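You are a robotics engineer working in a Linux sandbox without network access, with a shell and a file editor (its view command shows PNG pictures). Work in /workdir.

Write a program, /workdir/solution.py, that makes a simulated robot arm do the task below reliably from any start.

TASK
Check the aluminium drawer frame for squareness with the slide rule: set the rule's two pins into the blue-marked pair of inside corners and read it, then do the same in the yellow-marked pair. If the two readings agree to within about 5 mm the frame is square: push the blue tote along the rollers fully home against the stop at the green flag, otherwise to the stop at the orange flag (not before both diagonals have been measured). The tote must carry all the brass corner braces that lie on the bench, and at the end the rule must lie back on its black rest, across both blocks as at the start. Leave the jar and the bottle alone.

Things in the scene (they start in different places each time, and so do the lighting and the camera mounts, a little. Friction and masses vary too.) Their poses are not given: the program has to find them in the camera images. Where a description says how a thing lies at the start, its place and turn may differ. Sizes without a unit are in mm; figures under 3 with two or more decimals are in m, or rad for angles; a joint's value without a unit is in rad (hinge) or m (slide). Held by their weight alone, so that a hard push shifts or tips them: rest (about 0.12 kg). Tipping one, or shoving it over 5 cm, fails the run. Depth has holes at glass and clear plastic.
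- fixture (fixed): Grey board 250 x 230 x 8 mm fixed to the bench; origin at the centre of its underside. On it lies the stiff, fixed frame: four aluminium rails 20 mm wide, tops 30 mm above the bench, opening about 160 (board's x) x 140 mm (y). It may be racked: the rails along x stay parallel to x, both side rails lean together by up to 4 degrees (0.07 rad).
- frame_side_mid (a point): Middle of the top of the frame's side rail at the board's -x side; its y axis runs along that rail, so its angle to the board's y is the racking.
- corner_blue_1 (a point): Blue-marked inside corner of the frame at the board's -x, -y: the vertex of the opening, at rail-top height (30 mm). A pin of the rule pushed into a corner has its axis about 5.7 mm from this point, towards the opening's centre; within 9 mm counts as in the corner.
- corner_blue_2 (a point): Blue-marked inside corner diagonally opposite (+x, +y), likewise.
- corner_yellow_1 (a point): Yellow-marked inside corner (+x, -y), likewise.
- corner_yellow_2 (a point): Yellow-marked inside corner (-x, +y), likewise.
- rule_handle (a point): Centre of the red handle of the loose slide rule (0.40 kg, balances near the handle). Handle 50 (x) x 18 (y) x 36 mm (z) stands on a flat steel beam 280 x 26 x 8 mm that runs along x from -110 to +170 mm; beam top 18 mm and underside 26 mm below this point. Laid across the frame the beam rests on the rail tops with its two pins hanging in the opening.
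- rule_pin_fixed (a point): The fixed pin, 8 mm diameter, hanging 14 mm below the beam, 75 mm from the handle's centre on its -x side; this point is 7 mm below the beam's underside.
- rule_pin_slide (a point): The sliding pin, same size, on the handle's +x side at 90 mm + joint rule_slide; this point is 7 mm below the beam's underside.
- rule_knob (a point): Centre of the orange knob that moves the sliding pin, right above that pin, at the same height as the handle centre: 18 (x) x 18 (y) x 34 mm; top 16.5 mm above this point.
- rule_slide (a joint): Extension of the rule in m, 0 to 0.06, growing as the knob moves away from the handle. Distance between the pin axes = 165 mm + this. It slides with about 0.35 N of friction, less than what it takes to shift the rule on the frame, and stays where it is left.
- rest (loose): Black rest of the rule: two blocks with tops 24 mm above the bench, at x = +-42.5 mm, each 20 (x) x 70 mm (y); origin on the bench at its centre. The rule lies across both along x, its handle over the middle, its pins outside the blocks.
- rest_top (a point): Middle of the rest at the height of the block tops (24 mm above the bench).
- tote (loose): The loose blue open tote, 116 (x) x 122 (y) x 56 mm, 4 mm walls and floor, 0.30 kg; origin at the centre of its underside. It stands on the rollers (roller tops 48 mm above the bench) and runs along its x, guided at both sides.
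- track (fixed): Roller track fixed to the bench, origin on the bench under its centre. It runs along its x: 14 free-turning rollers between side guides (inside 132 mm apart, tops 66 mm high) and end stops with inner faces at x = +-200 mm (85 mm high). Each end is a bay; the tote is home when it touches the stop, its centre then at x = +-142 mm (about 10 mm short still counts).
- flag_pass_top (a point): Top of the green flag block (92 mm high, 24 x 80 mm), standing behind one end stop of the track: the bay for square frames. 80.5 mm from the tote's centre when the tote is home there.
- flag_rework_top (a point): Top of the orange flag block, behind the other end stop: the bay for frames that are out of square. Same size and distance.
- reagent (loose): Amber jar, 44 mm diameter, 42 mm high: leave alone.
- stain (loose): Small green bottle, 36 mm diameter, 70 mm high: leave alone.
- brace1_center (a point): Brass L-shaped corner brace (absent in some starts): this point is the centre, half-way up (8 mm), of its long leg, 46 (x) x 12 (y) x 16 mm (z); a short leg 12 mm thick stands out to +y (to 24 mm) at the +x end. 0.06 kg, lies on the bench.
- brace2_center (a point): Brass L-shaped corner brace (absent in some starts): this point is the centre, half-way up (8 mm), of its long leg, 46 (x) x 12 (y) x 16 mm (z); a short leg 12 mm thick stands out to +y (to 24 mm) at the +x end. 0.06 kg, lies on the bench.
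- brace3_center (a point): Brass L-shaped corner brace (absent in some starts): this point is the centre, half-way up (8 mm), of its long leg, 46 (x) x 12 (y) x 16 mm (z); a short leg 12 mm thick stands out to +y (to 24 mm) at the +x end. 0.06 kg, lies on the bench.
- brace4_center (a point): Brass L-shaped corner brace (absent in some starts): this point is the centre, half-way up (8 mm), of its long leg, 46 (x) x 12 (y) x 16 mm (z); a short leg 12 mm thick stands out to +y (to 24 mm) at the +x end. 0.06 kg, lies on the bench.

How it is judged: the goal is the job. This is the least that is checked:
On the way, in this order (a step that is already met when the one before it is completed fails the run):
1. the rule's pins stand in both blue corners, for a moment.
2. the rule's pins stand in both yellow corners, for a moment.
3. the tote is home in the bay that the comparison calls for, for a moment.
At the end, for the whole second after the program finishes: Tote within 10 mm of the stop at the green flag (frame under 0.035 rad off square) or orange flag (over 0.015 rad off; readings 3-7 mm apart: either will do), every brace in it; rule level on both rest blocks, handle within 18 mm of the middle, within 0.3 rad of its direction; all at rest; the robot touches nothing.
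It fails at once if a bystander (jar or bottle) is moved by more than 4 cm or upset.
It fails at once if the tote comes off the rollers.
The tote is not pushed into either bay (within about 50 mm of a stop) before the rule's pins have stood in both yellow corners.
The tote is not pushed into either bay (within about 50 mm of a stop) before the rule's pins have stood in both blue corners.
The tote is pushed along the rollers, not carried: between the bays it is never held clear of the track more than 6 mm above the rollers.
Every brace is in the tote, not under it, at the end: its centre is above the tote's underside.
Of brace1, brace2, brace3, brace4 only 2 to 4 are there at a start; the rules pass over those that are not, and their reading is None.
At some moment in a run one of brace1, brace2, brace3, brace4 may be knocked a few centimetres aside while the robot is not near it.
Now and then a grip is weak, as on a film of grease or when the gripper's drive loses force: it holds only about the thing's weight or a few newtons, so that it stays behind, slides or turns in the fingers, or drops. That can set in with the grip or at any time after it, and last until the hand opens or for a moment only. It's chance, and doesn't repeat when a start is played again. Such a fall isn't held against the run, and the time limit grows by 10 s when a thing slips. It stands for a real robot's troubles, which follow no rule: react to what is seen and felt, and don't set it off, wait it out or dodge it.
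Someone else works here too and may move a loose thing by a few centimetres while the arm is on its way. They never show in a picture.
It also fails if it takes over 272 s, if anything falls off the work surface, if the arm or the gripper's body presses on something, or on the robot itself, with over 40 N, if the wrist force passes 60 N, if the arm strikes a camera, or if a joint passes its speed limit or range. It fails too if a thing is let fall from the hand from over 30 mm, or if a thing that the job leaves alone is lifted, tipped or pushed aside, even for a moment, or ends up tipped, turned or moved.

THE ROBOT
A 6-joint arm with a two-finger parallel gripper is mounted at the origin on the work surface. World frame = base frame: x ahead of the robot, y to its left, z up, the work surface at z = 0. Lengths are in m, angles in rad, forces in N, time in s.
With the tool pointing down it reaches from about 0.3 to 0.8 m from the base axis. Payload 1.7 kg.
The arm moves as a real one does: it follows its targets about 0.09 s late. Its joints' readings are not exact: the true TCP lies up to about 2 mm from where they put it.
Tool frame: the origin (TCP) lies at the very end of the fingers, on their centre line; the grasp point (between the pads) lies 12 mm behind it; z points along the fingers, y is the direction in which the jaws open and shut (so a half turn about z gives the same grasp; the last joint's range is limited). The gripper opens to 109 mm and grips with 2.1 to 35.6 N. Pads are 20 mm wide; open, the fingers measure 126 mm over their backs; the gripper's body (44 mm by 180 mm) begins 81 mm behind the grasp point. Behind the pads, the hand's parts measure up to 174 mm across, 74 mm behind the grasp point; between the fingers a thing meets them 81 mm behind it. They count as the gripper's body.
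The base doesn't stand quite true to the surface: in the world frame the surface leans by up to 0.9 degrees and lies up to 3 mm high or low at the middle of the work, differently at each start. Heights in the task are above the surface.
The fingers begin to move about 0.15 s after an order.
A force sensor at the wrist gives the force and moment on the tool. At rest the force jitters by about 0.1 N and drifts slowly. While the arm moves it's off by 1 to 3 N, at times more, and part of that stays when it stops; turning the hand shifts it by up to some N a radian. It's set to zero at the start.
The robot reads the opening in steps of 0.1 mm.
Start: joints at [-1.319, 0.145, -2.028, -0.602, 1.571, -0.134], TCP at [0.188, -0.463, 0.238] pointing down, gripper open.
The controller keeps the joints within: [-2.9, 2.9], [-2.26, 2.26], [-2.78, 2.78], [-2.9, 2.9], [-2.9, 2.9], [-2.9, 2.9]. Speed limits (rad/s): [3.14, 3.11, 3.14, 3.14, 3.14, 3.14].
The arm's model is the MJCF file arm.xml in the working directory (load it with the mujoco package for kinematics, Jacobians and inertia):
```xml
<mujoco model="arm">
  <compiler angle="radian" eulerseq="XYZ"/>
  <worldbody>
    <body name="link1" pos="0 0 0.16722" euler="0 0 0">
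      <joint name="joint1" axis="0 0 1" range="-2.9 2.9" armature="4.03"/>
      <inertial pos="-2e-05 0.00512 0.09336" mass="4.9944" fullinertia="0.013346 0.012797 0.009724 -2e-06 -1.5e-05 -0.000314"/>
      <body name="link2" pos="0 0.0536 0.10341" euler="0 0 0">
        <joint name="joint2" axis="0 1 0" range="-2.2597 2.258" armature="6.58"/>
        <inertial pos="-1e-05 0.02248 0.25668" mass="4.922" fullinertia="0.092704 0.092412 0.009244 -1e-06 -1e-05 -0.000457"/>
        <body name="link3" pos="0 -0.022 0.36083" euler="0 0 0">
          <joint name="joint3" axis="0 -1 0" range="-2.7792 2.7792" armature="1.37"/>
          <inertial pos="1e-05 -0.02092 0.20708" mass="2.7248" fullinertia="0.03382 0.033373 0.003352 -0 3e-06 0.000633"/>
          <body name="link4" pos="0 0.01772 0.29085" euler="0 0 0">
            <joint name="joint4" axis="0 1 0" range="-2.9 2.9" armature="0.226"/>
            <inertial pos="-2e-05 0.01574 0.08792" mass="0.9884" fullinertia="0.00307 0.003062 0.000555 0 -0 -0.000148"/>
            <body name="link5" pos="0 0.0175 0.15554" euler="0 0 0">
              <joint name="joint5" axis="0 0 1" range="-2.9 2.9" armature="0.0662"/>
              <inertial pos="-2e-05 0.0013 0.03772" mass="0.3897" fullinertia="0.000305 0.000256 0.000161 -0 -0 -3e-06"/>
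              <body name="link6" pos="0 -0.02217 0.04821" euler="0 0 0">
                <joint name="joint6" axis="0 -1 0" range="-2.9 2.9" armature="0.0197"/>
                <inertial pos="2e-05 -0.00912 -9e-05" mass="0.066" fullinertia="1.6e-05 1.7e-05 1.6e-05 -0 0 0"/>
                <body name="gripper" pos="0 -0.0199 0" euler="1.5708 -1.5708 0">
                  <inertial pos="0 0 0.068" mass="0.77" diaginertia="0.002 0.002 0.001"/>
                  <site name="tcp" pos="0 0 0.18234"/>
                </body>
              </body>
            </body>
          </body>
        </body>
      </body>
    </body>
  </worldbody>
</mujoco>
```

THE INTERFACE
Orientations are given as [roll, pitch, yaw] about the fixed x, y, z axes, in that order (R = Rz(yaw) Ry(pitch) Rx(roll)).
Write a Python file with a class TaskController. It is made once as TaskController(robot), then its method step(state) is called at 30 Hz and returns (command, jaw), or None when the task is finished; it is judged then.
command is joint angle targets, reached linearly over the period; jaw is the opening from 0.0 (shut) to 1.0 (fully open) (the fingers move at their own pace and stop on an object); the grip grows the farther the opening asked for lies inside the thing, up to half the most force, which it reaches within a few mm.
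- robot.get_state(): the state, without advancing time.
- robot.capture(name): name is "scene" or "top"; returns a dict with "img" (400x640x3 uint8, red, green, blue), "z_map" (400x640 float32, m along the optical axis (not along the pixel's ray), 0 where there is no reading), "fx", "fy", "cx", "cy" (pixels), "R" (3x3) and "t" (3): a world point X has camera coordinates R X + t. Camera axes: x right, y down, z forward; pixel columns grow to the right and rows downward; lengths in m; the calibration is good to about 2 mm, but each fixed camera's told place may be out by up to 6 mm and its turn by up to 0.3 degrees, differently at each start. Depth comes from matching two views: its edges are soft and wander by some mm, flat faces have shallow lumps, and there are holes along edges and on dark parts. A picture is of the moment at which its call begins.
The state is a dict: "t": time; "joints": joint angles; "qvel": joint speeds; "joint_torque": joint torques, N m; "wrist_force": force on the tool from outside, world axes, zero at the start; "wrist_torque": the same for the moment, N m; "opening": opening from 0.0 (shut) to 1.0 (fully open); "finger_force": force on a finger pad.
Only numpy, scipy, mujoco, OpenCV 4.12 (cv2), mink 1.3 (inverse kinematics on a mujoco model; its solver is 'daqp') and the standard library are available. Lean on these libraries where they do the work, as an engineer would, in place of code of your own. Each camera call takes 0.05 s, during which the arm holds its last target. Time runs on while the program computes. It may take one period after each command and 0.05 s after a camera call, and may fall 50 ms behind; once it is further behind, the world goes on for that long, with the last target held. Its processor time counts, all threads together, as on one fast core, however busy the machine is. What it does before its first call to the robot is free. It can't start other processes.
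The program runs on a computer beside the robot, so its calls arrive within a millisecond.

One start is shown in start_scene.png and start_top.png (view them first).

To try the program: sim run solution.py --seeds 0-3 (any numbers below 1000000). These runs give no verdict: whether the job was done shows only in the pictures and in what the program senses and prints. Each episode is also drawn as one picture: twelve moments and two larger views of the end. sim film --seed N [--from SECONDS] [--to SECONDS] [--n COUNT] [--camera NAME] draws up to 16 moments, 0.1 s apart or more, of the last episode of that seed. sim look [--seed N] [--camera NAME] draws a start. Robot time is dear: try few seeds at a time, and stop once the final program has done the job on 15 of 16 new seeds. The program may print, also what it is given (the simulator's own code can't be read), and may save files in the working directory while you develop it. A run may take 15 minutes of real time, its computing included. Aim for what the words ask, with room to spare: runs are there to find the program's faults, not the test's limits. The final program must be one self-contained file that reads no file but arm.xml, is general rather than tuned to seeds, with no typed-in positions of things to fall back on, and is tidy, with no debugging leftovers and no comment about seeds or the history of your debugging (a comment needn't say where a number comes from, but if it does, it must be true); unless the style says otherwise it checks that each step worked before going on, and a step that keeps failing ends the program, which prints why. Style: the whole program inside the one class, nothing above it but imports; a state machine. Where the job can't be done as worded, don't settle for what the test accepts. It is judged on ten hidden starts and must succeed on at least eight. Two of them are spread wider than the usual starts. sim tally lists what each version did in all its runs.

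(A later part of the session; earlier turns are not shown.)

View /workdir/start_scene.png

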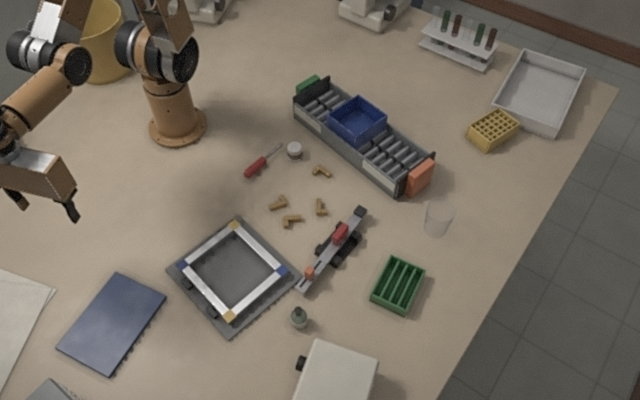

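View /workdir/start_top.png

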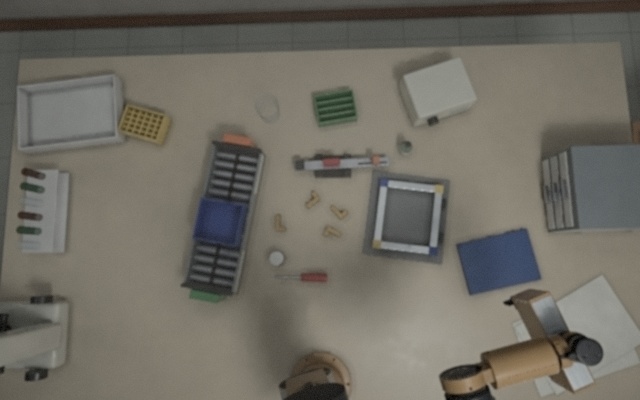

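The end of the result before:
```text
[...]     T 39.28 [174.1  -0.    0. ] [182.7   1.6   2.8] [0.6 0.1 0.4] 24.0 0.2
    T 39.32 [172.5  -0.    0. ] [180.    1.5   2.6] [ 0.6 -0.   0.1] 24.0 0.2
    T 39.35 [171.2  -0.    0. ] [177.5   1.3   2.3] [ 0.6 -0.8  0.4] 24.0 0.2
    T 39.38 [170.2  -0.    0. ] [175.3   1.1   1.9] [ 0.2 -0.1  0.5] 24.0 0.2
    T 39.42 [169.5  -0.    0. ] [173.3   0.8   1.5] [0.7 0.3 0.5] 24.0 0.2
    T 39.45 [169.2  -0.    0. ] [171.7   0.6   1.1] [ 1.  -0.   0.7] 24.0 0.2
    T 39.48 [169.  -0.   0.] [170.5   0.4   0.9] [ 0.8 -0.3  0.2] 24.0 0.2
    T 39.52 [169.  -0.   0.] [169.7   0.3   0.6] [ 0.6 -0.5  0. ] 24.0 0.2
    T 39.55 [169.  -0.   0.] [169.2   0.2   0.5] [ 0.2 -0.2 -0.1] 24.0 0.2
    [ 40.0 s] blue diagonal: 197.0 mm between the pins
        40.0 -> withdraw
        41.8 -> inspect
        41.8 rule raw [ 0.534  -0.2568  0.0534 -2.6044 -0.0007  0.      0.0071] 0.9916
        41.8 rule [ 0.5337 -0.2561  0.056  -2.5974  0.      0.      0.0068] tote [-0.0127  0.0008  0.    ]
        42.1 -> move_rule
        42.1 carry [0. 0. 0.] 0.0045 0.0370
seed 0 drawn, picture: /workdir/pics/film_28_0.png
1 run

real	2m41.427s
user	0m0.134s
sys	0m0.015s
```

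```bash
cd /workdir; python - <<'E'
import sys; sys.path.insert(0,'dev')
from ed import *
meth('motion','creep','''
    def creep(self, direction, reach, unloaded, limit, give=np.zeros(3)):
        """Inch along `direction` until the opposing force passes `limit`; returns where, or None.

        Meanwhile the hand gives way to any force along the unit vector `give`."""
        start, axes = self.tool_pose(self.command)
        stride = 0.004 * self.DT
        for distance in np.arange(0, reach, stride):
            self.command = self.solve(start + distance * direction, axes, self.command)
            yield
            load = self.force - unloaded
            if -load @ direction > limit:
                contact = self.tcp
                self.command = self.solve(start + ((contact - start) @ direction - 0.0003) * direction,
                                          axes, self.command)
                return contact
            start = start + give * stride * np.sign(load @ give) * np.clip(abs(load @ give) - 0.5, 0, 1)
        return None
''')
sub('motion','raise self.Retry("a pose is out','raise self.Abort("a pose is out')
meth('states','press_knob','''
    def press_knob(self, direction, unloaded, give=np.zeros(3)):
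        """Push the knob until the rule will go no further; returns the knob's place along `direction`."""
        contact = yield from self.creep(direction, 0.016, unloaded, 5.0, give)
        if contact is None:
            yield from self.work_jaws(0.036)
            raise self.Retry("the pin did not meet its corner")
        return contact @ direction - (self.gap - self.KNOB_SIZE) / 2
''')
sub('states','''        reading = base + (yield from self.press_knob(along, unloaded)) - zero
''','''        reading = base + (yield from self.press_knob(along, unloaded, np.cross(self.UP, along))) - zero
        self.note("lateral", (self.tcp - start) @ np.cross(self.UP, along), (self.force - unloaded) @ self.turn(yaw))
        yield from self.move(self.target - 0.002 * along)
        yield from self.wait(0.8)
''')
sub('states',"        self.trace = (start, self.turn(yaw), unloaded)\n","")
sub('states',"        self.trace = None\n","")
meth('states','brace_grasps','''
    def brace_grasps(self, pose):
        """The ways to grip a brace, rated by the room for fingers and hand, then by how squarely they hold it."""
        shape = self.brace_points(pose)
        centre = shape.mean(axis=0)
        pts = self.obstacles[np.linalg.norm(self.obstacles[:, :2] - centre[:2], axis=1) < 0.14]
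        pts = pts[(pts[:, 2] > pose[2] + 0.006) & ((pts[:, 2] > shape[:, 2].max() + 0.006)
                                                   | (cKDTree(shape[:, :2]).query(pts[:, :2])[0] > 0.008))]
        height = pts[:, 2] - pose[2]
        close = np.linalg.norm(pts[:, :2] - centre[:2], axis=1) < 0.08
        for step in range(12):
            yaw = pose[3] + step * np.pi / 12
            rot = self.turn(yaw)
            own = (shape - centre) @ rot
            low, middle, high = ((pts[keep] - centre) @ rot for keep in (close, close & (height > 0.025), height > 0.078))
            for x, slack in itertools.product(np.arange(own[:, 0].min() + 0.002, own[:, 0].max(), 0.004), (0.022, 0.012)):
                between = own[abs(own[:, 0] - x) < 0.013, 1]
                at, width = np.array([x, (between.max() + between.min()) / 2, 0]), np.ptp(between)
                gap = width + slack
                room = min(self.distance_to_rectangle(low - at, 0.010, gap / 2 + 0.009).min(initial=0.010),
                           self.distance_to_rectangle(middle - at, 0.013, gap / 2 + 0.016).min(initial=0.010),
                           self.distance_to_rectangle(high - at, 0.024, 0.092).min(initial=0.010))
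                handicap = 0.25 * abs(x) + 0.12 * width + (0.008 if step % 6 else 0) - 0.25 * slack
                yield SimpleNamespace(pose=pose, at=np.r_[(centre + rot @ at)[:2], pose[2] + 0.004], yaw=yaw,
                                      width=width, gap=gap, room=room, rating=room + min(room, 0.002) - handicap)
''')
sub('vision',"np.linspace(-0.5, 0.5, 7), (-0.5, 0, 0.5), (-0.5, 0.5))))\n        return np.vstack([grid * size + centre for centre, size in self.BRACE_LEGS]) @ rot.T + origin",
"XX")
meth('vision','brace_points','''
    def brace_points(self, pose):
        """Points spread evenly through the brace."""
        origin, rot = self.brace_frame(pose)
        return self.brace_cloud @ rot.T + origin
''')
sub('head','''        self.cameras = {}
''','''        self.cameras = {}
        self.brace_cloud = np.array([np.add(centre, point) for centre, size in self.BRACE_LEGS
                                     for point in itertools.product(*(np.linspace(-s / 2, s / 2, n) for s, n in
                                                                      zip(size, (1 + int(size[0] / 0.003), 4, 2))))])
''')
sub('states','''        if grasp.room < -0.004:
            raise self.Retry("there is no room for the fingers beside the brace")
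''','''        if grasp.room < -0.005:
            raise self.Retry("there is no room for the fingers beside the brace")
''')
sub('states','''        self.note("spot", room, offset @ self.track.rot, turn)
        return offset + (self.TOTE_FLOOR + 0.004 + (0.003 if room > 0.002 else 0.019)) * self.UP, turn
''','''        self.note("spot", room, offset @ self.track.rot, turn)
        level = self.TOTE_FLOOR
        if room < 0.002:
            below = cKDTree((self.tote + offset + shape @ self.turn(turn).T)[:, :2]).query(brass[:, :2])[0] < 0.004
            level = max(level + 0.016, np.percentile(brass[below, 2], 80))
        return offset + (level + 0.007) * self.UP, turn
''')
sub('states','''        top = self.top
        floor = self.in_tote(top.pts, 0.004) & (top.blue < 0.15)
        taken = cKDTree(np.r_[top.pts[floor][:, :2], [[0, 0]]])
''','''        brass = self.top.pts[self.in_tote(self.top.pts, 0.004) & (self.top.blue < 0.12)]
        taken = cKDTree(brass[:, :2])
''')
sub('states','''        if self.target[2] > self.TOTE_RIM - 0.002:
            yield from self.move(np.r_[self.target[:2], over + 0.02])
            yield from self.move(np.r_[self.tote[:2], over + 0.02])
            offset = offset * self.UP + 0.012 * self.UP
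        yield from self.move(self.tote + offset, speed=0.03, limit=5)
''','''        if self.target[2] > self.tote[2] + offset[2] + 0.025:
            # Caught on the rim, or hanging askew: go in over the middle instead.
            yield from self.move(np.r_[self.target[:2], over + 0.01])
            yield from self.move(np.r_[self.tote[:2], over + 0.01])
            yield from self.move(np.r_[self.tote[:2], self.TOTE_FLOOR + 0.025], speed=0.02, limit=5)
        else:
            yield from self.move(self.tote + offset, speed=0.03, limit=5)
''')
sub('states','over = self.TOTE_RIM + 0.028','over = self.TOTE_RIM + 0.034')
sub('states',"        self.tries.pop(self.state, None)\n","")
sub('states','''        pts = self.obstacles[self.obstacles[:, 2] > 0.037]
''','''        on_frame = np.linalg.norm(self.obstacles[:, :2] - self.marks.mean(axis=0)[:2], axis=1) < 0.135
        pts = self.obstacles[self.obstacles[:, 2] > np.where(on_frame, 0.050, 0.037)]
''')
sub('states','0.140, 0.013) > 0.012]','0.140, 0.013) > 0.016]')
meth('states','rule_in_hand','''
    def knob_rise(self, view, pose):
        """How far above its place on a rule at `pose` the knob is seen."""
        knob = self.rule_parts(pose)[1][0]
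        found = self.fit([view], [view.red], lambda rise: [[knob + rise * self.UP]],
                         [[rise] for rise in (-0.02, -0.01, 0, 0.01, 0.02)], [1e-3])
        self.note("knob rise", found.pose, found.score, found.sight, self.gap, self.sensed["finger_force"])
        return found.pose[0] if found.sight > 0.4 else 0.0

    def rule_in_hand(self, flip):
        """The pose that the held rule has if it has not slipped in the fingers."""
        pos, rot = self.tool_pose(self.sensed["joints"])
        return np.array([*pos[:2], pos[2] + self.HANDLE_GRIP, self.bearing((rot @ flip.T)[:, 0]), 0, 0, self.rule[6]])
''')
meth('states','follow_rest','''
    def follow_rest(self, view):
        """Update the rest's pose from the side; returns whether it has been moved since the inspection."""
        before = self.fit_rest([self.scene], self.rest)
        shifts = (-0.03, -0.015, 0, 0.015, 0.03)
        now = self.fit_rest([view], [before.pose + (x, y, 0) for x in shifts for y in shifts])
        self.note("rest shift", now.pose - before.pose, now.score, now.sight)
        moved = now.score > 0.5 and np.linalg.norm((now.pose - before.pose)[:2]) > 0.008
        self.rest = self.rest + moved * (now.pose - before.pose)
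        return moved
''')
meth('states','set_rule_down','''
    def set_rule_down(self, level, hanging, doubt):
        """Lower the rule until its weight is borne and let go; returns how far above `level` that was.

        `doubt` is how much too early it may touch."""
        slow = min(self.target[2], level + 0.003 + doubt)
        if (yield from self.move(np.r_[self.target[:2], slow], speed=0.03, limit=9)):
            yield from self.creep(-self.UP, slow - level + 0.02, hanging, 4.0)
        yield from self.wait(0.1)
        self.note("set down", self.tcp[2] - level, self.force - hanging)
        height = self.tcp[2] - level
        yield from self.work_jaws(0.040)
        return height

    def rule_goal(self):
        """Where the rule's handle is to go next, and the rule's direction there."""
        if len(self.readings) == 2:
            return np.r_[self.rest[:2], self.REST_TOP + self.HANDLE_RISE], self.rest[2]
        return self.diagonal_goal(self.next_colour())

    def diagonal_goal(self, colour):
        """The handle's place and the rule's direction with both pins clear of a pair of corners."""
        near, far = self.seats(colour)
        yaw = self.bearing(far - near)
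        slack = np.linalg.norm(far - near) - (self.KNOB_X - self.PIN_X) - self.rule[6]
        return near + (min(slack / 2, 0.010) - self.PIN_X) * self.heading(yaw) + self.HANDLE_RISE * self.UP, yaw
''')
meth('states','state_move_rule','''
    def state_move_rule(self):
        """Carry the rule by its handle to the diagonal that is due or, after both, back to its rest."""
        self.laid_on, homeward = None, len(self.readings) == 2
        goal, yaw = self.rule_goal()
        turn = self.wrap(yaw - self.rule[3])
        bend, clearance = self.plan_carry(goal, turn)
        axes = self.turn(*self.rule[3:6])
        flip = self.down(self.handy(self.rule[3], (self.rule[:3], 0), (goal, turn)) - self.rule[3])
        grasp = self.rule[:3] - self.HANDLE_GRIP * axes[:, 2]
        bias = self.knob_rise(self.scene, self.rule)
        yield from self.reach_for("rule", "red", self.rule_parts(self.rule), grasp, axes @ flip, 0.046, 0.042)
        yield from self.work_jaws(0)
        self.note("gripped", self.gap, self.sensed["finger_force"])
        if not 0.016 < self.gap < 0.021:
            raise self.Retry("the handle is not between the fingers")
        unloaded = yield from self.zero_force()
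        height = max(clearance + 0.038, grasp[2] + 0.02)
        yield from self.move(np.r_[grasp[:2], height] + 0.002 * self.heading(self.rule[3]),
                             self.turn(self.rule[3]) @ flip, speed=0.04, holding=0.01)
        yield from self.settle(0.001)
        hanging = yield from self.zero_force()
        self.note("weight", hanging - unloaded, self.sensed["wrist_torque"])
        sag = abs(self.knob_rise(self.view("scene", 1), self.rule_in_hand(flip)) - bias)
        yield
        if unloaded[2] - hanging[2] < 2.0 or sag > 0.008:
            yield from self.set_rule_down(grasp[2], unloaded - 4.5 * self.UP, sag)
            raise self.Retry("the rule slipped in the fingers")
        if not (yield from self.move(np.r_[goal[:2], height], self.turn(yaw) @ flip, 0.12, 14, 0.01, bend)):
            # It has sagged and caught on something: go on higher up.
            height += 0.03
            yield from self.move(np.r_[self.target[:2], height], speed=0.05, holding=0.01)
            yield from self.move(np.r_[goal[:2], height], self.turn(yaw) @ flip, speed=0.08, holding=0.01)
        yield from self.settle()
        held = self.rule_in_hand(flip)
        view = self.view("scene", 1)
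        sag = abs(self.knob_rise(view, held) - bias)
        if homeward and self.follow_rest(self.without_rule(view, held)):
            yield
            yield from self.move(np.r_[self.rest[:2], height], self.turn(self.rest[2]) @ flip, speed=0.08, holding=0.01)
            yield from self.settle()
        hanging = yield from self.zero_force()
        early = yield from self.set_rule_down(goal[2] - self.HANDLE_GRIP, hanging, sag if sag > 0.005 else 0)
        if abs(early) > 0.004:
            raise self.Retry("the rule did not come down at the height of its support")
        self.laid_on = None if homeward else self.next_colour()
        return "withdraw"
''')
meth('states','rule_is_home','''
    def rule_is_home(self):
        """Find the rest and tell whether the rule lies level across the middle of it."""
        self.rest = self.find_rest(self.without_rule(self.top, self.rule))
        return (self.rule[2] == self.REST_TOP + self.HANDLE_RISE
                and np.linalg.norm(self.rule[:2] - self.rest[:2]) < 0.011
                and abs(self.wrap(self.rule[3] - self.rest[2])) < 0.15)
''')
meth('states','mask_out','')
meth('vision','rule_hull','''
    def without_rule(self, view, pose):
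        """The view with the rule at `pose` masked out."""
        beam = self.box(pose[:3], self.turn(*pose[3:6]), (0.030, 0, -0.022), (0.284, 0.030, 0.010))
        hidden = self.silhouette(view.cam, [beam] + [part[0] for part in self.rule_parts(pose)])
        return SimpleNamespace(**{**vars(view), "clear": view.clear & ~hidden})
''')
sub('vision','''        hidden = (pts[..., 2] > 0.135).astype(np.uint8)
        for corners in (*self.hand_boxes(), *hiding):
            cv2.fillConvexPoly(hidden, cv2.convexHull(self.project(cam, corners).round().astype(np.int32)), 1)
''','''        hidden = ((pts[..., 2] > 0.135) | self.silhouette(cam, self.hand_boxes())).astype(np.uint8)
''')
sub('vision','''    def view(self, name, frames=2, hiding=()):''','''    def silhouette(self, cam, boxes):
        """Mask of the pixels that the boxes cover."""
        mask = np.zeros(cam.rays.shape[:2], np.uint8)
        for corners in boxes:
            cv2.fillConvexPoly(mask, cv2.convexHull(self.project(cam, corners).round().astype(np.int32)), 1)
        return mask > 0

    def view(self, name, frames=2):''')
sub('head',"    PIN_X,","    HANDLE_GRIP = 0.014                 # fingertips below the handle's centre\n    PIN_X,")
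sub('head','''                self.tries[self.state] = self.tries.get(self.state, 0) + 1
                if self.tries[self.state] >= self.MAX_TRIES:
                    self.say(f"giving up: {self.state} failed {self.MAX_TRIES} times")
                    return None
''','')
meth('head','enter','''
    def enter(self, state):
        """Switch to a state, unless it has been tried too often with no progress in the job."""
        attempt = state, len(self.braces or ()), len(self.readings)
        self.tries[attempt] = self.tries.get(attempt, 0) + 1
        self.state, self.action = state, None
        self.note("->", state)
        if self.tries[attempt] > self.MAX_TRIES * (3 if state in ("withdraw", "inspect") else 1):
            self.say(f"giving up: {state} has not brought the job on after {self.tries[attempt] - 1} tries")
            self.state = "done"
''')
sub('states','self.view("top"), self.view("scene")','self.view("top"), self.view("scene", 1)')
sub('states','self.view(name, 3)','self.view(name)')
E
cat > dev/debug.py <<'E'

    def note(self, *a):
        with np.printoptions(precision=4, suppress=True, linewidth=200):
            print("   %5.1f" % self.sensed["t"], *[("%.4f" % x if isinstance(x, (float, np.floating)) else str(x).replace("\n", "")) for x in a])
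E
sh dev/build.sh; time sim run dev/run.py --seeds 1-4 > dev/o1.txt; grep -v -e ' part ' -e 'rule raw' -e '-> withdraw' -e '-> inspect' dev/o1.txt | cut -c1-170
```

```text
seed 1: ran (154.71 s, 2.14 s of it while the program computed)
  peaks (forces smoothed over 0.04 s; joint_speed as a share of its limit): {'wrist_N': 25.88, 'joint_speed': 0.84}; upsets: ['brace3 knocked at 40.0 s']
  printed:
         0.0 marks [[ 0.5437 -0.1344  0.03  ] [ 0.3911 -0.324   0.03  ] [ 0.568  -0.2923  0.03  ] [ 0.3667 -0.1663  0.03  ]] [[ 0.5517 -0.1455  0.03  ] [ 0.4009 -0.334   
         0.0 -> calibrate
         5.1 rail 0.0214 5.6037 2.5188
        10.2 rail 0.0247 7.0896 3.2928
        15.1 shift [-0.0005 -0.0028  0.0014]
        17.5 brace [0.532  0.1304 0.     3.6336 0.    ] 0.9933 0.2513 0.0010 0.0132
        17.5 brace [0.5288 0.0269 0.     4.0857 0.    ] 0.9075 0.2568 0.0010 0.0138
        17.5 brace [0.4675 0.0516 0.     2.5646 0.    ] 0.8535 0.2574 0.0010 0.0140
        17.5 brace [0.4401 0.126  0.     4.8271 0.    ] 0.9112 0.2672 0.0010 0.0121
        17.5 rule [ 0.6472 -0.0258  0.05   -1.595   0.      0.      0.0388] tote [-0.0223  0.0002  0.    ]
        18.1 -> load_brace
        18.1 grasp [0.5306 0.0314 0.004 ] 4.0704 0.0120 0.0340 0.0100
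        18.1 spot inf [-0.024  0.028  0.   ] 0.5073
        22.4 gripped 0.0119 17.7958
        24.9 tote shift [-0.0014  0.0018] 0.9688 0.9383
        26.4 release 0.0590 0.0119
        29.3 brace [0.532  0.1304 0.     3.6383 0.    ] 0.9930 0.2499 0.0010 0.0120
        29.3 brace [0.4674 0.0518 0.     2.5672 0.    ] 0.8531 0.2593 0.0009 0.0123
        29.3 brace [0.44   0.1262 0.     4.823  0.    ] 0.9101 0.2648 0.0010 0.0143
        29.3 rule [ 0.6473 -0.0258  0.05   -1.6001  0.      0.      0.0385] tote [-0.0219  0.0013  0.    ]
        29.9 -> load_brace
        29.9 grasp [0.4704 0.0494 0.004 ] 2.5767 0.0120 0.0340 0.0100
        29.9 spot 0.0068 [ 0.024 -0.028  0.   ] -1.1405
        34.0 gripped 0.0118 17.7280
        36.2 tote shift [0.0009 0.0027] 0.9215 0.7076
        37.7 release 0.0590 0.0118
        40.7 brace [0.4959 0.175  0.     3.1483 0.    ] 0.9729 0.2079 0.0008 0.0161
        40.7 brace [0.4397 0.1266 0.     4.8181 0.    ] 0.9493 0.2829 0.0010 0.0127
        40.7 rule [ 0.6473 -0.0257  0.05   -1.6094  0.      0.      0.0384] tote [-0.0218  0.0021  0.    ]
        41.0 -> load_brace
        41.0 grasp [0.4792 0.1545 0.004 ] 4.7472 0.0120 0.0340 0.0100
        41.0 spot 0.0005 [-0.024 -0.032  0.   ] -0.1694
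        45.3 gripped 0.0118 17.6392
        47.2 tote shift [0.0008 0.0009] 0.8021 0.8050
        48.5 release 0.0750 0.0118
        51.3 brace [0.4397 0.1267 0.     4.8176 0.    ] 0.9896 0.2839 0.0010 0.0127
        51.3 rule [ 0.6475 -0.0258  0.05   -1.5976  0.      0.      0.0388] tote [-0.0215  0.0037  0.    ]
        51.6 -> load_brace
        51.6 grasp [0.4491 0.1122 0.004 ] 4.8104 0.0300 0.0520 0.0100
        51.6 spot 0.0014 [0.032 0.016 0.   ] 1.3382
        55.9 gripped 0.0297 17.7995
        58.1 tote shift [-0.0002  0.0019] 0.7809 0.8092
        59.5 release 0.0759 0.0297
        62.3 rule [ 0.6474 -0.0258  0.05   -1.5935  0.      0.      0.0387] tote [-0.0212  0.0045  0.    ]
        62.5 -> shorten
        69.5 rule [ 0.6475 -0.0258  0.05   -1.6139  0.      0.      0.0068] tote [-0.0213  0.0053  0.    ]
        69.8 -> move_rule
        69.8 carry [0. 0. 0.] 0.0450 0.0000
        69.8 knob rise [-0.0055] 0.9471 1.0000 0.0360 0.0000
        73.8 gripped 0.0180 17.6607
    [ 74.8 s] move_rule: the thing slipped out of the fingers
        76.8 rule [ 0.6451 -0.0257  0.05   -1.6119  0.      0.      0.0072] tote [-0.0212  0.0046  0.    ]
        77.1 -> move_rule
        77.1 carry [0. 0. 0.] 0.0450 0.0000
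        77.1 knob rise [-0.003] 0.9575 1.0000 0.0005 0.0000
        81.2 gripped 0.0179 17.7992
        82.3 weight [-0.178   0.2833 -5.6697] [0.0558 0.0148 0.0851]
        82.3 knob rise [-0.0034] 0.9365 1.0000 0.0179 17.7995
        84.5 knob rise [-0.0028] 0.8370 1.0000 0.0179 17.7996
        86.6 set down 0.0002 [-1.0151  0.534   5.4872]
        89.1 rule [ 0.4822 -0.2209  0.056  -2.2628  0.      0.      0.0073] tote [-0.021   0.0053  0.    ]
        89.4 laid [[ 0.0091 -0.0003  0.026 ] [ 0.1814 -0.0011  0.026 ]]
        89.4 -> measure
        98.0 lateral -0.0000 [-5.3944  0.0715  0.1349]
        99.0 zero -0.0012 reading 0.2043 0.2024
    [100.7 s] blue diagonal: 204.3 mm between the pins
       102.4 rule [ 0.4888 -0.213   0.056  -2.2557  0.      0.      0.0078] tote [-0.0213  0.0053  0.    ]
       102.7 -> move_rule
       102.7 carry [0. 0. 0.] 0.0450 0.0000
       102.7 knob rise [-0.0037] 0.9125 1.0000 0.0360 0.0000
       106.8 gripped 0.0180 17.7515
       108.0 weight [-0.7871  1.2827 -2.9391] [ 0.0313  0.0002 -0.0268]
       108.0 knob rise [-0.004] 0.8879 1.0000 0.0180 17.7158
       110.7 knob rise [-0.0022] 0.9528 1.0000 0.0180 17.7157
       112.7 set down 0.0001 [-0.7348  0.4187  5.0408]
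       115.0 rule [ 0.4591 -0.2265  0.056  -0.5558  0.      0.      0.0086] tote [-0.0212  0.0051  0.    ]
       115.3 laid [[ 0.0086  0.0008  0.026 ] [ 0.1822 -0.0008  0.026 ]]
       115.3 -> measure
       124.2 lateral 0.0008 [-5.5991  0.9661  4.9059]
       125.2 zero -0.0003 reading 0.1990 0.1974
    [126.5 s] yellow diagonal: 199.0 mm between the pins
       128.6 rule [ 0.4496 -0.2208  0.056  -0.5521  0.      0.      0.0076] tote [-0.0216  0.005   0.    ]
       128.9 rest [ 0.6439 -0.0328 -1.5773] 0.9595
       128.9 -> move_rule
       128.9 carry [-0.0177  0.0177  0.    ] 0.0437 0.0000
       128.9 knob rise [-0.0052] 0.9541 1.0000 0.0360 0.0000
       132.7 gripped 0.0180 17.7733
       133.7 weight [ 0.1492  0.3992 -4.3499] [0.0281 0.0124 0.0209]
       133.7 knob rise [-0.004] 0.9720 1.0000 0.0179 17.7779
       136.4 knob rise [-0.0052] 0.8988 1.0000 0.0179 17.7782
       136.4 rest shift [ 0.0009 -0.001  -0.0184] 0.5235 0.4802
       138.9 set down -0.0003 [-0.9239 -0.2566  6.2553]
       141.6 rule [ 0.643  -0.0359  0.05   -1.5892  0.      0.      0.0065] tote [-0.0211  0.0052  0.    ]
       141.9 rest [ 0.6452 -0.0319 -1.5455] 0.9117
       141.9 -> push_tote
    [141.9 s] readings 5.2 mm apart: tote to the orange flag
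       143.9 tote shift [0.0008 0.0028] 0.7972 0.5305
       150.4 home -0.0009
       153.2 rule [ 0.6431 -0.0358  0.05   -1.5698  0.      0.      0.0071] tote [-0.1395  0.0044  0.    ]
       153.4 rest [ 0.6452 -0.032  -1.5452] 0.9110
    [153.4 s] done: braces loaded, rule on its rest, tote home
       153.4 -> done
seed 2: ran (141.87 s, 1.52 s of it while the program computed)
  peaks (forces smoothed over 0.04 s; joint_speed as a share of its limit): {'wrist_N': 39.33, 'joint_speed': 0.75}; upsets: ['brace1 was moved 19 mm at 18.9 s', 'brace4 
  printed:
         0.0 marks [[ 0.5729 -0.1984  0.03  ] [ 0.3724 -0.3268  0.03  ] [ 0.549  -0.3561  0.03  ] [ 0.3963 -0.1693  0.03  ]] [[ 0.5663 -0.1952  0.03  ] [ 0.3653 -0.3244  
         0.0 -> calibrate
         5.1 rail 0.0231 9.2556 4.3268
        10.1 rail 0.0263 8.1160 3.9450
        15.1 shift [-0.0022 -0.0032  0.0006]
        17.5 brace [ 0.5276 -0.0407  0.     -0.0775  0.    ] 0.9921 0.2252 0.0011 0.0126
        17.5 brace [0.5262 0.0979 0.     2.5207 0.    ] 0.9933 0.2470 0.0013 0.0134
        17.5 brace [ 0.4344 -0.0377  0.      5.7568  0.    ] 0.9849 0.2270 0.0012 0.0145
        17.5 rule [ 0.624   0.0175  0.05   -1.6479  0.      0.      0.0328] tote [0.0076 0.0011 0.    ]
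        18.0 -> load_brace
        18.0 grasp [0.5295 0.0945 0.004 ] 2.5324 0.0120 0.0340 0.0100
        18.0 spot inf [-0.024  0.028  0.   ] -1.0018
    [ 19.5 s] load_brace: the brace has been moved
        20.8 brace [0.5428 0.0889 0.     2.5351 0.    ] 0.9932 0.2449 0.0012 0.0125
        20.8 brace [ 0.5276 -0.0408  0.      6.2102  0.    ] 0.9916 0.2268 0.0011 0.0134
        20.8 brace [ 0.4345 -0.0377  0.      5.757   0.    ] 0.9855 0.2290 0.0011 0.0132
        20.8 rule [ 0.624   0.0175  0.05   -1.6466  0.      0.      0.0328] tote [0.0075 0.0011 0.    ]
        21.3 -> load_brace
        21.3 grasp [ 0.5213 -0.0405  0.004 ] 6.2031 0.0120 0.0340 0.0100
        21.3 spot inf [ 0.024 -0.028  0.   ] -1.5309
        25.3 gripped 0.0119 17.6544
        28.3 tote shift [-0.0006  0.0012] 0.9592 0.9331
        29.9 release 0.0590 0.0119
        32.9 brace [0.5427 0.089  0.     2.5378 0.    ] 0.9927 0.2432 0.0013 0.0112
        32.9 brace [ 0.4343 -0.0376  0.      5.7531  0.    ] 0.9858 0.2290 0.0011 0.0136
        32.9 rule [ 0.624   0.0174  0.05   -1.6489  0.      0.      0.0326] tote [ 0.0068 -0.0007  0.    ]
        33.3 -> load_brace
        33.3 grasp [0.5461 0.0854 0.004 ] 2.5379 0.0120 0.0340 0.0100
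        33.3 spot 0.0091 [-0.024  0.02   0.   ] 0.5635
        37.6 gripped 0.0119 17.6664
        39.7 tote shift [0.0018 0.0009] 0.8935 0.6970
        41.3 release 0.0590 0.0119
        44.1 brace [ 0.4343 -0.0377  0.      5.7506  0.    ] 0.9850 0.2281 0.0011 0.0132
        44.1 rule [ 0.624   0.0174  0.05   -1.647   0.      0.      0.0326] tote [ 0.0063 -0.0025  0.    ]
        44.4 -> load_brace
        44.4 grasp [ 0.4288 -0.0359  0.004 ] 5.7456 0.0120 0.0340 0.0100
        44.4 spot 0.0094 [-0.02  -0.028  0.   ] -1.0733
        48.4 gripped 0.0119 17.7147
        51.4 tote shift [-0.      0.0013] 0.7984 0.9250
        52.9 release 0.0590 0.0119
        56.0 rule [ 0.6239  0.0175  0.05   -1.6462  0.      0.      0.0328] tote [ 0.0059 -0.0031  0.    ]
        56.2 -> shorten
        63.2 rule [ 0.624   0.0175  0.05   -1.6482  0.      0.      0.0078] tote [ 0.0059 -0.003   0.    ]
        63.4 -> move_rule
        63.4 carry [0. 0. 0.] 0.0450 0.0000
        63.4 knob rise [-0.0021] 0.9676 1.0000 0.0360 0.0000
        67.5 gripped 0.0180 17.6426
        68.7 weight [ 0.1666 -0.0699 -3.9584] [-0.0089 -0.0054  0.031 ]
        68.7 knob rise [-0.0034] 0.9738 1.0000 0.0180 17.6322
        71.3 knob rise [-0.0041] 0.9614 0.9182 0.0180 17.6321
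        73.3 set down 0.0002 [-0.6771  0.1854  5.4445]
        75.8 rule [ 0.4828 -0.2527  0.056  -2.5674  0.      0.      0.008 ] tote [ 0.0059 -0.0031  0.    ]
        76.0 laid [[ 0.0087 -0.0011  0.026 ] [ 0.1817  0.0015  0.026 ]]
        76.0 -> measure
        84.2 lateral -0.0015 [-5.4388  0.562  -1.9713]
        85.2 zero -0.0008 reading 0.2002 0.1993
    [ 86.5 s] blue diagonal: 200.2 mm between the pins
        88.2 rule [ 0.4903 -0.2483  0.056  -2.5861  0.      0.      0.0066] tote [ 0.0059 -0.0031  0.    ]
        88.4 -> move_rule
        88.4 carry [0. 0. 0.] 0.0450 0.0000
        88.4 knob rise [-0.0017] 0.9870 1.0000 0.0360 0.0000
        92.7 gripped 0.0179 17.7621
        93.8 weight [-0.3499  0.0632 -4.4821] [-0.0143 -0.0473  0.0352]
        93.8 knob rise [-0.0011] 0.9707 0.9289 0.0179 17.7659
        96.5 knob rise [0.0006] 0.9871 1.0000 0.0179 17.7657
        98.6 set down -0.0001 [-0.7552  0.4644  5.4141]
       100.9 rule [ 0.458  -0.2484  0.056  -0.8757  0.      0.      0.0088] tote [ 0.0059 -0.003   0.    ]
       101.1 laid [[ 0.0088 -0.0004  0.026 ] [ 0.1825 -0.0007  0.026 ]]
       101.1 -> measure
       110.0 lateral 0.0003 [-6.1071  2.3945  4.5046]
       111.0 zero -0.0004 reading 0.2031 0.2019
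    [112.4 s] yellow diagonal: 203.1 mm between the pins
       114.4 rule [ 0.4516 -0.2404  0.056  -0.8802  0.      0.      0.0087] tote [ 0.0059 -0.0031  0.    ]
       114.6 rest [ 0.6222  0.0163 -1.6051] 0.9037
       114.6 -> move_rule
       114.6 carry [0. 0. 0.] 0.0450 0.0000
       114.6 knob rise [0.0003] 0.9762 1.0000 0.0360 0.0000
       118.3 gripped 0.0180 17.7398
       119.7 weight [ 0.0046  0.0454 -4.3957] [ 0.0244  0.0219 -0.0123]
       119.7 knob rise [0.0016] 0.9865 1.0000 0.0179 17.7815
       122.4 knob rise [-0.003] 0.9793 1.0000 0.0179 17.7809
       122.4 rest shift [-0.0011 -0.0022  0.0101] 0.7709 0.4718
       124.9 set down -0.0006 [-1.5486 -0.2374  5.3423]
       127.7 rule [ 0.623   0.0131  0.05   -1.6191  0.      0.      0.0072] tote [ 0.0059 -0.0031  0.    ]
       127.9 rest [ 0.6224  0.0169 -1.6103] 0.8162
       127.9 -> push_tote
    [127.9 s] readings 2.8 mm apart: tote to the green flag
       130.1 tote shift [-0.0008  0.0027] 0.7457 0.6373
       137.5 home 0.0012
       140.3 rule [ 0.623   0.0131  0.05   -1.6191  0.      0.      0.0071] tote [ 0.1424 -0.003   0.    ]
       140.6 rest [ 0.6223  0.0169 -1.611 ] 0.8258
    [140.6 s] done: braces loaded, rule on its rest, tote home
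       140.6 -> done
seed 3: ran (215.47 s, 2.08 s of it while the program computed)
  peaks (forces smoothed over 0.04 s; joint_speed as a share of its limit): {'wrist_N': 37.85, 'joint_speed': 0.82}; upsets: ['brace1 was moved 25 mm at 6.6 s', 'brace4 k
  printed:
         0.0 marks [[ 0.562  -0.1681  0.03  ] [ 0.3776 -0.3356  0.03  ] [ 0.5581 -0.3288  0.03  ] [ 0.382  -0.1752  0.03  ]] [[ 0.5635 -0.1671  0.03  ] [ 0.3813 -0.3327  
         0.0 -> calibrate
         4.9 rail 0.0231 12.1141 5.8501
        10.0 rail 0.0281 -4.1092 2.0161
        15.9 shift [-0.0017  0.0041 -0.0029]
        18.2 brace [0.5395 0.0204 0.     1.8956 0.    ] 0.9893 0.2172 0.0011 0.0117
        18.2 brace [0.4687 0.0865 0.     3.5255 0.    ] 0.9901 0.2183 0.0011 0.0134
        18.2 brace [ 0.435  -0.0531  0.      4.4495  0.    ] 0.9916 0.2009 0.0011 0.0131
        18.2 rule [ 0.6561 -0.0619  0.05   -1.5553  0.      0.      0.0291] tote [ 0.0163 -0.0004  0.    ]
        18.7 -> load_brace
        18.7 grasp [0.542  0.0163 0.004 ] 1.9144 0.0120 0.0340 0.0100
        18.7 spot inf [ 0.024 -0.028  0.   ] -0.3455
        23.3 gripped 0.0119 17.7744
        25.8 tote shift [-0.0013  0.0056] 0.9781 0.7212
        27.3 release 0.0590 0.0119
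        30.2 brace [0.4686 0.0865 0.     3.5308 0.    ] 0.9905 0.2169 0.0011 0.0132
        30.2 brace [ 0.435  -0.0532  0.      4.4507  0.    ] 0.9923 0.2005 0.0010 0.0134
        30.2 rule [ 0.6562 -0.062   0.05   -1.553   0.      0.      0.0291] tote [0.0167 0.0004 0.    ]
        30.6 -> load_brace
        30.6 grasp [0.4737 0.0889 0.004 ] 3.5401 0.0120 0.0340 0.0100
        30.6 spot 0.0079 [-0.02  -0.028  0.   ] -1.9712
        34.8 gripped 0.0119 17.6644
        37.6 tote shift [-0.0009  0.0045] 0.8832 0.8026
        39.2 release 0.0590 0.0119
        42.1 brace [ 0.4351 -0.0533  0.      4.4503  0.    ] 0.9920 0.2019 0.0010 0.0146
        42.1 rule [ 0.6562 -0.0621  0.05   -1.5555  0.      0.      0.0287] tote [0.0187 0.0021 0.    ]
        42.4 -> load_brace
        42.4 grasp [ 0.4362 -0.0487  0.004 ] 4.4432 0.0120 0.0340 0.0100
        42.4 spot 0.0082 [ 0.024 -0.02   0.   ] -1.3035
        46.4 gripped 0.0119 17.7831
        49.2 tote shift [0.0003 0.0016] 0.8812 0.6881
        50.8 release 0.0590 0.0119
        53.7 rule [ 0.6562 -0.0621  0.05   -1.5602  0.      0.      0.0285] tote [0.0177 0.0043 0.    ]
        53.9 -> shorten
        62.3 rule [ 0.6562 -0.0619  0.05   -1.567   0.      0.      0.007 ] tote [0.0178 0.0043 0.    ]
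        62.6 -> move_rule
        62.6 carry [0. 0. 0.] 0.0450 0.0000
        62.6 knob rise [0.0016] 0.9782 1.0000 0.0360 0.0000
        67.4 gripped 0.0180 17.6940
        68.6 weight [-0.0745  0.1948 -1.6701] [0.0155 0.0592 0.0153]
        68.6 knob rise [0.0002] 0.9705 1.0000 0.0180 17.6939
        70.9 set down -0.0001 [-0.2059 -0.0046  4.4905]
    [ 71.5 s] move_rule: the rule slipped in the fingers
        73.7 rule [ 0.6568 -0.0638  0.05   -1.572   0.      0.      0.0071] tote [0.0182 0.0043 0.    ]
        73.9 -> move_rule
        73.9 carry [0. 0. 0.] 0.0450 0.0000
        73.9 knob rise [0.0014] 0.9833 1.0000 0.0400 0.0000
        78.7 gripped 0.0180 17.7135
        79.9 weight [ 0.6823  0.1226 -1.8989] [0.0002 0.0456 0.0021]
        79.9 knob rise [0.0006] 0.9790 1.0000 0.0180 17.7123
        82.1 set down -0.0002 [-0.2742  0.1515  4.8552]
    [ 82.7 s] move_rule: the rule slipped in the fingers
        84.9 rule [ 0.6576 -0.0663  0.05   -1.5839  0.      0.      0.0064] tote [0.0177 0.0043 0.    ]
        85.1 -> move_rule
        85.1 carry [0. 0. 0.] 0.0450 0.0000
        85.1 knob rise [0.0003] 0.9788 1.0000 0.0400 0.0000
        89.9 gripped 0.0180 17.6783
        91.1 weight [-0.2397 -0.0947 -2.1519] [0.0067 0.033  0.0154]
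        91.1 knob rise [0.0005] 0.9751 1.0000 0.0180 17.6807
        93.2 knob rise [-0.0004] 0.9572 1.0000 0.0180 17.6806
        95.6 set down -0.0010 [-0.7945  0.5699  5.0999]
        98.1 rule [ 0.4862 -0.2373  0.056  -2.4027  0.      0.      0.007 ] tote [0.0177 0.0043 0.    ]
        98.3 laid [[ 0.0082 -0.001   0.026 ] [ 0.1801  0.0011  0.026 ]]
        98.3 -> measure
       107.5 lateral -0.0009 [-5.6987  1.4114 -2.7079]
       108.5 zero -0.0004 reading 0.2073 0.2068
    [109.9 s] blue diagonal: 207.3 mm between the pins
       111.6 rule [ 0.4926 -0.2316  0.056  -2.4142  0.      0.      0.0063] tote [0.0178 0.0043 0.    ]
       111.9 -> move_rule
       111.9 carry [0. 0. 0.] 0.0450 0.0000
       111.9 knob rise [-0.0005] 0.9723 1.0000 0.0360 0.0000
       116.8 gripped 0.0180 17.7598
       118.5 weight [-0.0636  1.5669 -0.7911] [ 0.0091 -0.0056 -0.0026]
       118.5 knob rise [0.001] 0.9481 1.0000 0.0180 17.7487
       120.7 set down -0.0003 [-0.5568  2.0225  6.2241]
    [121.2 s] move_rule: the rule slipped in the fingers
       123.8 rule [ 0.4908 -0.2325  0.056  -2.4142  0.      0.      0.0065] tote [0.0178 0.0042 0.    ]
       124.0 -> move_rule
       124.0 carry [0. 0. 0.] 0.0450 0.0000
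       124.0 knob rise [-0.] 0.9792 1.0000 0.0400 0.0000
       129.0 gripped 0.0179 17.7975
       130.7 weight [ 0.1471 -0.3031 -2.0945] [-0.0021 -0.0203  0.0068]
       130.7 knob rise [0.] 0.9321 1.0000 0.0179 17.7981
       133.4 knob rise [0.0011] 0.9812 1.0000 0.0179 17.7984
       135.6 set down -0.0004 [-0.4307 -0.0255  4.5112]
       137.9 rule [ 0.463  -0.2429  0.056  -0.7148  0.      0.      0.0079] tote [0.0182 0.0043 0.    ]
       138.2 laid [[ 0.0105  0.0014  0.026 ] [ 0.1834 -0.0002  0.026 ]]
       138.2 -> measure
       147.7 lateral 0.0002 [-5.4228  2.7952  4.5373]
       148.7 zero -0.0007 reading 0.1958 0.1944
    [149.8 s] yellow diagonal: 195.8 mm between the pins
       151.9 rule [ 0.4543 -0.2351  0.056  -0.7161  0.      0.      0.0087] tote [0.0183 0.0043 0.    ]
       152.1 rest [ 0.6566 -0.0693 -1.5206] 0.9050
       152.1 -> move_rule
       152.1 carry [-0.0354  0.0354  0.    ] 0.0425 0.0000
       152.1 knob rise [0.0038] 0.9772 1.0000 0.0360 0.0000
       156.6 gripped 0.0180 17.7902
       158.2 weight [ 0.1697  3.4123 -0.4533] [0.0364 0.0524 0.0062]
       158.2 knob rise [0.0027] 0.9754 1.0000 0.0180 17.7156
       159.2 set down 0.0036 [0.3269 3.5161 3.9306]
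    [159.8 s] move_rule: the rule slipped in the fingers
       161.5 rule [ 0.4566 -0.2358  0.056  -0.7129  0.      0.      0.0086] tote [0.0178 0.0043 0.    ]
       161.8 rest [ 0.6568 -0.0693 -1.5256] 0.9028
       161.8 -> move_rule
       161.8 carry [-0.0354  0.0354  0.    ] 0.0425 0.0000
       161.8 knob rise [0.0035] 0.9736 1.0000 0.0400 0.0000
       166.3 gripped 0.0179 17.7964
       168.0 weight [ 0.086   0.9577 -0.2658] [0.0351 0.0495 0.0155]
       168.0 knob rise [0.0028] 0.9799 1.0000 0.0179 17.7929
       169.0 set down 0.0033 [-0.0021  0.9297  3.9928]
    [169.6 s] move_rule: the rule slipped in the fingers
       171.4 rule [ 0.4593 -0.2371  0.056  -0.721   0.      0.      0.0085] tote [0.0182 0.0043 0.    ]
       171.6 rest [ 0.6566 -0.0694 -1.5219] 0.9055
       171.6 -> move_rule
       171.6 carry [-0.0354  0.0354  0.    ] 0.0425 0.0000
       171.6 knob rise [0.0037] 0.9761 1.0000 0.0400 0.0000
       176.1 gripped 0.0180 17.7434
       177.8 weight [-0.4229  0.1049 -1.2187] [0.0268 0.0179 0.0184]
       177.8 knob rise [0.0029] 0.9742 1.0000 0.0180 17.7436
       179.9 set down -0.0004 [-0.3779  0.0539  5.7262]
    [180.5 s] move_rule: the rule slipped in the fingers
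       182.3 rule [ 0.4616 -0.2384  0.056  -0.7237  0.      0.      0.0089] tote [0.0177 0.0038 0.    ]
       182.5 rest [ 0.6567 -0.0694 -1.5258] 0.9031
       182.5 -> move_rule
       182.5 carry [-0.0354  0.0354  0.    ] 0.0425 0.0000
       182.5 knob rise [0.0042] 0.9730 1.0000 0.0400 0.0000
       187.0 gripped 0.0179 17.7596
       188.7 weight [-0.0937  0.0811 -1.3614] [ 0.0307  0.0402 -0.0178]
       188.7 knob rise [0.0031] 0.9771 1.0000 0.0179 17.7589
       190.8 set down -0.0004 [ 0.1305 -0.2812  5.2418]
    [191.4 s] move_rule: the rule slipped in the fingers
       193.2 rule [ 0.4642 -0.2397  0.056  -0.7279  0.      0.      0.0088] tote [0.0178 0.0043 0.    ]
       193.4 rest [ 0.6567 -0.0693 -1.5227] 0.9043
       193.4 -> move_rule
       193.4 carry [-0.0354  0.0354  0.    ] 0.0425 0.0000
       193.4 knob rise [0.0043] 0.9754 1.0000 0.0400 0.0000
       197.9 gripped 0.0179 17.7571
       199.7 weight [ 0.1409 -0.2952 -1.0749] [ 0.0341  0.0244 -0.0051]
       199.7 knob rise [0.0039] 0.9754 1.0000 0.0179 17.7574
       200.7 set down 0.0030 [-0.2409 -0.3707  3.4644]
    [201.2 s] move_rule: the rule slipped in the fingers
       203.0 rule [ 0.4665 -0.2411  0.056  -0.7271  0.      0.      0.009 ] tote [0.0178 0.0042 0.    ]
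       203.3 rest [ 0.6567 -0.0693 -1.5245] 0.9044
       203.3 -> move_rule
       203.3 carry [-0.0354  0.0354  0.    ] 0.0425 0.0000
       203.3 knob rise [0.0042] 0.9759 1.0000 0.0400 0.0000
       207.8 gripped 0.0179 17.7865
       209.5 weight [-0.4315 -0.4542 -1.7251] [ 0.0423  0.0352 -0.008 ]
       209.5 knob rise [0.0037] 0.9812 1.0000 0.0179 17.7862
       211.6 set down -0.0004 [-0.5086 -0.2415  5.1625]
    [212.1 s] move_rule: the rule slipped in the fingers
       213.9 rule [ 0.4686 -0.2424  0.056  -0.7281  0.      0.      0.0089] tote [0.0182 0.0043 0.    ]
       214.1 rest [ 0.6567 -0.0693 -1.5176] 0.9074
       214.1 -> move_rule
    [214.1 s] giving up: move_rule has not brought the job on after 6 tries
seed 4: ran (142.36 s, 1.31 s of it while the program computed)
  peaks (forces smoothed over 0.04 s; joint_speed as a share of its limit): {'wrist_N': 23.54, 'joint_speed': 0.76}
  printed:
         0.0 marks [[ 0.5981 -0.1561  0.03  ] [ 0.3966 -0.283   0.03  ] [ 0.5732 -0.3141  0.03  ] [ 0.4214 -0.1257  0.03  ]] [[ 0.5994 -0.1549  0.03  ] [ 0.3978 -0.2833  
         0.0 -> calibrate
         4.8 rail 0.0314 -5.1864 2.6279
         9.9 rail 0.0230 -2.1245 1.1904
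        14.3 shift [0.006  0.0007 0.0036]
        16.7 brace [ 0.4783 -0.0273  0.      2.7773  0.    ] 0.8739 0.1768 0.0009 0.0154
        16.7 brace [0.428  0.0063 0.     0.8728 0.    ] 0.7137 0.1615 0.0009 0.0157
        16.7 rule [ 0.6577 -0.0254  0.05   -1.5254  0.      0.      0.0397] tote [ 0.0243 -0.0027  0.    ]
        17.2 -> load_brace
        17.2 grasp [0.4253 0.003  0.004 ] 0.8997 0.0120 0.0340 0.0100
        17.2 spot inf [-0.024  0.028  0.   ] 0.7184
        21.3 gripped 0.0119 17.7362
        23.9 tote shift [-0.0012  0.0048] 0.9672 0.7535
        25.5 release 0.0590 0.0119
        28.3 brace [ 0.4782 -0.0272  0.      2.7821  0.    ] 0.9905 0.1846 0.0009 0.0170
        28.3 rule [ 0.6577 -0.0254  0.05   -1.5225  0.      0.      0.0398] tote [ 0.0244 -0.0035  0.    ]
        28.6 -> load_brace
        28.6 grasp [ 0.4554 -0.04    0.004 ] 4.3576 0.0120 0.0340 0.0100
        28.6 spot 0.0146 [ 0.032 -0.024  0.   ] -1.1688
        32.5 gripped 0.0118 17.7368
        35.5 tote shift [-0.001  -0.0001] 0.8894 0.9320
        37.1 release 0.0590 0.0118
        40.1 rule [ 0.6577 -0.0254  0.05   -1.524   0.      0.      0.0398] tote [ 0.0238 -0.0047  0.    ]
        40.3 -> shorten
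        47.4 rule [ 0.6578 -0.0255  0.05   -1.5245  0.      0.      0.008 ] tote [ 0.0238 -0.0047  0.    ]
        47.6 -> move_rule
        47.6 carry [0. 0. 0.] 0.0450 0.0000
        47.6 knob rise [0.0006] 0.9800 1.0000 0.0360 0.0000
        51.8 gripped 0.0179 17.7939
        52.9 weight [ 0.0935 -0.3238 -3.4411] [ 0.1131 -0.2245  0.0938]
        52.9 knob rise [0.0007] 0.9716 1.0000 0.0179 17.7922
        55.0 knob rise [-0.002] 0.9621 0.9986 0.0179 17.7920
        57.3 set down -0.0008 [-0.9112  0.1554  5.1016]
        59.7 rule [ 0.5122 -0.211   0.056  -2.5991  0.      0.      0.0076] tote [ 0.0239 -0.0046  0.    ]
        59.9 laid [[ 0.0082  0.0011  0.026 ] [ 0.1808 -0.0007  0.026 ]]
        59.9 -> measure
        68.3 lateral 0.0000 [-5.5215  0.9706 -2.0968]
        69.3 zero -0.0003 reading 0.2001 0.1993
    [ 70.6 s] blue diagonal: 200.1 mm between the pins
        72.3 rule [ 0.5192 -0.2065  0.056  -2.5851  0.      0.      0.0058] tote [ 0.0238 -0.0047  0.    ]
        72.5 -> move_rule
        72.5 carry [0. 0. 0.] 0.0450 0.0000
        72.5 knob rise [-0.0016] 0.9756 1.0000 0.0360 0.0000
        76.9 gripped 0.0179 17.7980
        77.8 weight [ 0.7766 -0.1388 -0.443 ] [ 0.1223 -0.1837  0.0019]
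        77.8 knob rise [-0.0286] 0.9725 0.9924 0.0176 17.8001
        78.3 set down 0.0265 [ 1.1422 -0.832   6.9047]
    [ 78.8 s] move_rule: the rule slipped in the fingers
        81.4 rule [ 0.5185 -0.2067  0.056  -2.5908  0.      0.      0.0057] tote [ 0.0238 -0.0048  0.    ]
        81.6 -> move_rule
        81.6 carry [0. 0. 0.] 0.0450 0.0000
        81.6 knob rise [-0.0013] 0.9668 1.0000 0.0400 0.0000
        86.0 gripped 0.0179 17.7690
        87.0 weight [ 0.5222 -1.0601  0.3524] [-0.025  -0.1749  0.0224]
        87.0 knob rise [-0.029] 0.9764 0.9943 0.0178 10.2033
        87.4 set down 0.0262 [-0.1843 -1.5967  5.2519]
    [ 87.9 s] move_rule: the rule slipped in the fingers
        90.5 rule [ 0.5181 -0.2065  0.056  -2.603   0.      0.      0.0061] tote [ 0.0238 -0.0047  0.    ]
        90.7 -> move_rule
        90.7 carry [0. 0. 0.] 0.0450 0.0000
        90.7 knob rise [-0.0027] 0.9733 1.0000 0.0400 0.0000
        95.2 gripped 0.0180 17.7199
        96.1 weight [-0.2759 -0.1761 -4.1754] [ 0.1392 -0.0414  0.0104]
        96.1 knob rise [-0.0019] 0.9627 0.9961 0.0180 17.7233
        98.7 knob rise [-0.0031] 0.9665 1.0000 0.0180 17.7241
       100.8 set down -0.0002 [-0.9143  0.4393  6.0618]
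       103.2 rule [ 0.4887 -0.2074  0.056  -0.8776  0.      0.      0.0078] tote [ 0.0238 -0.0047  0.    ]
       103.4 laid [[0.0107 0.0007 0.026 ] [0.1836 0.0007 0.026 ]]
       103.4 -> measure
       111.8 lateral -0.0002 [-5.2864 -1.786   4.215 ]
       112.8 zero -0.0005 reading 0.2014 0.2023
    [114.1 s] yellow diagonal: 201.4 mm between the pins
       116.1 rule [ 0.482  -0.1984  0.056  -0.868   0.      0.      0.0082] tote [ 0.0238 -0.0046  0.    ]
       116.3 rest [ 0.6529 -0.0247 -1.5102] 0.9613
       116.3 -> move_rule
       116.3 carry [0. 0. 0.] 0.0450 0.0000
       116.3 knob rise [0.0014] 0.9790 1.0000 0.0360 0.0000
       120.1 gripped 0.0179 17.8065
       121.0 weight [ 0.5939  0.8377 -4.9647] [-0.0102 -0.0102  0.0071]
       121.0 knob rise [0.0025] 0.9780 1.0000 0.0179 17.7992
       123.2 knob rise [-0.0001] 0.9762 1.0000 0.0179 17.7993
       123.2 rest shift [ 0.001  -0.     -0.0051] 0.3168 0.4309
       125.3 set down 0.0009 [-1.2858  0.0502  4.9183]
       128.0 rule [ 0.6548 -0.0259  0.05   -1.5181  0.      0.      0.0076] tote [ 0.0238 -0.0047  0.    ]
       128.2 rest [ 0.6546 -0.0246 -1.5099] 0.9376
       128.2 -> push_tote
    [128.2 s] readings 1.3 mm apart: tote to the green flag
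       130.4 tote shift [-0.0012  0.0037] 0.7973 0.7412
       138.0 home 0.0036
       140.8 rule [ 0.6548 -0.0259  0.05   -1.5191  0.      0.      0.0077] tote [ 0.1419 -0.0042  0.    ]
       141.1 rest [ 0.6546 -0.0246 -1.5094] 0.9385
    [141.1 s] done: braces loaded, rule on its rest, tote home
       141.1 -> done
seed 1 drawn, picture: /workdir/pics/film_32_1.png
seed 2 drawn, picture: /workdir/pics/film_32_2.png
seed 3 drawn, picture: /workdir/pics/film_32_3.png
seed 4 drawn, picture: /workdir/pics/film_32_4.png
4 run

real	12m46.833s
user	0m0.099s
sys	0m0.026s
```

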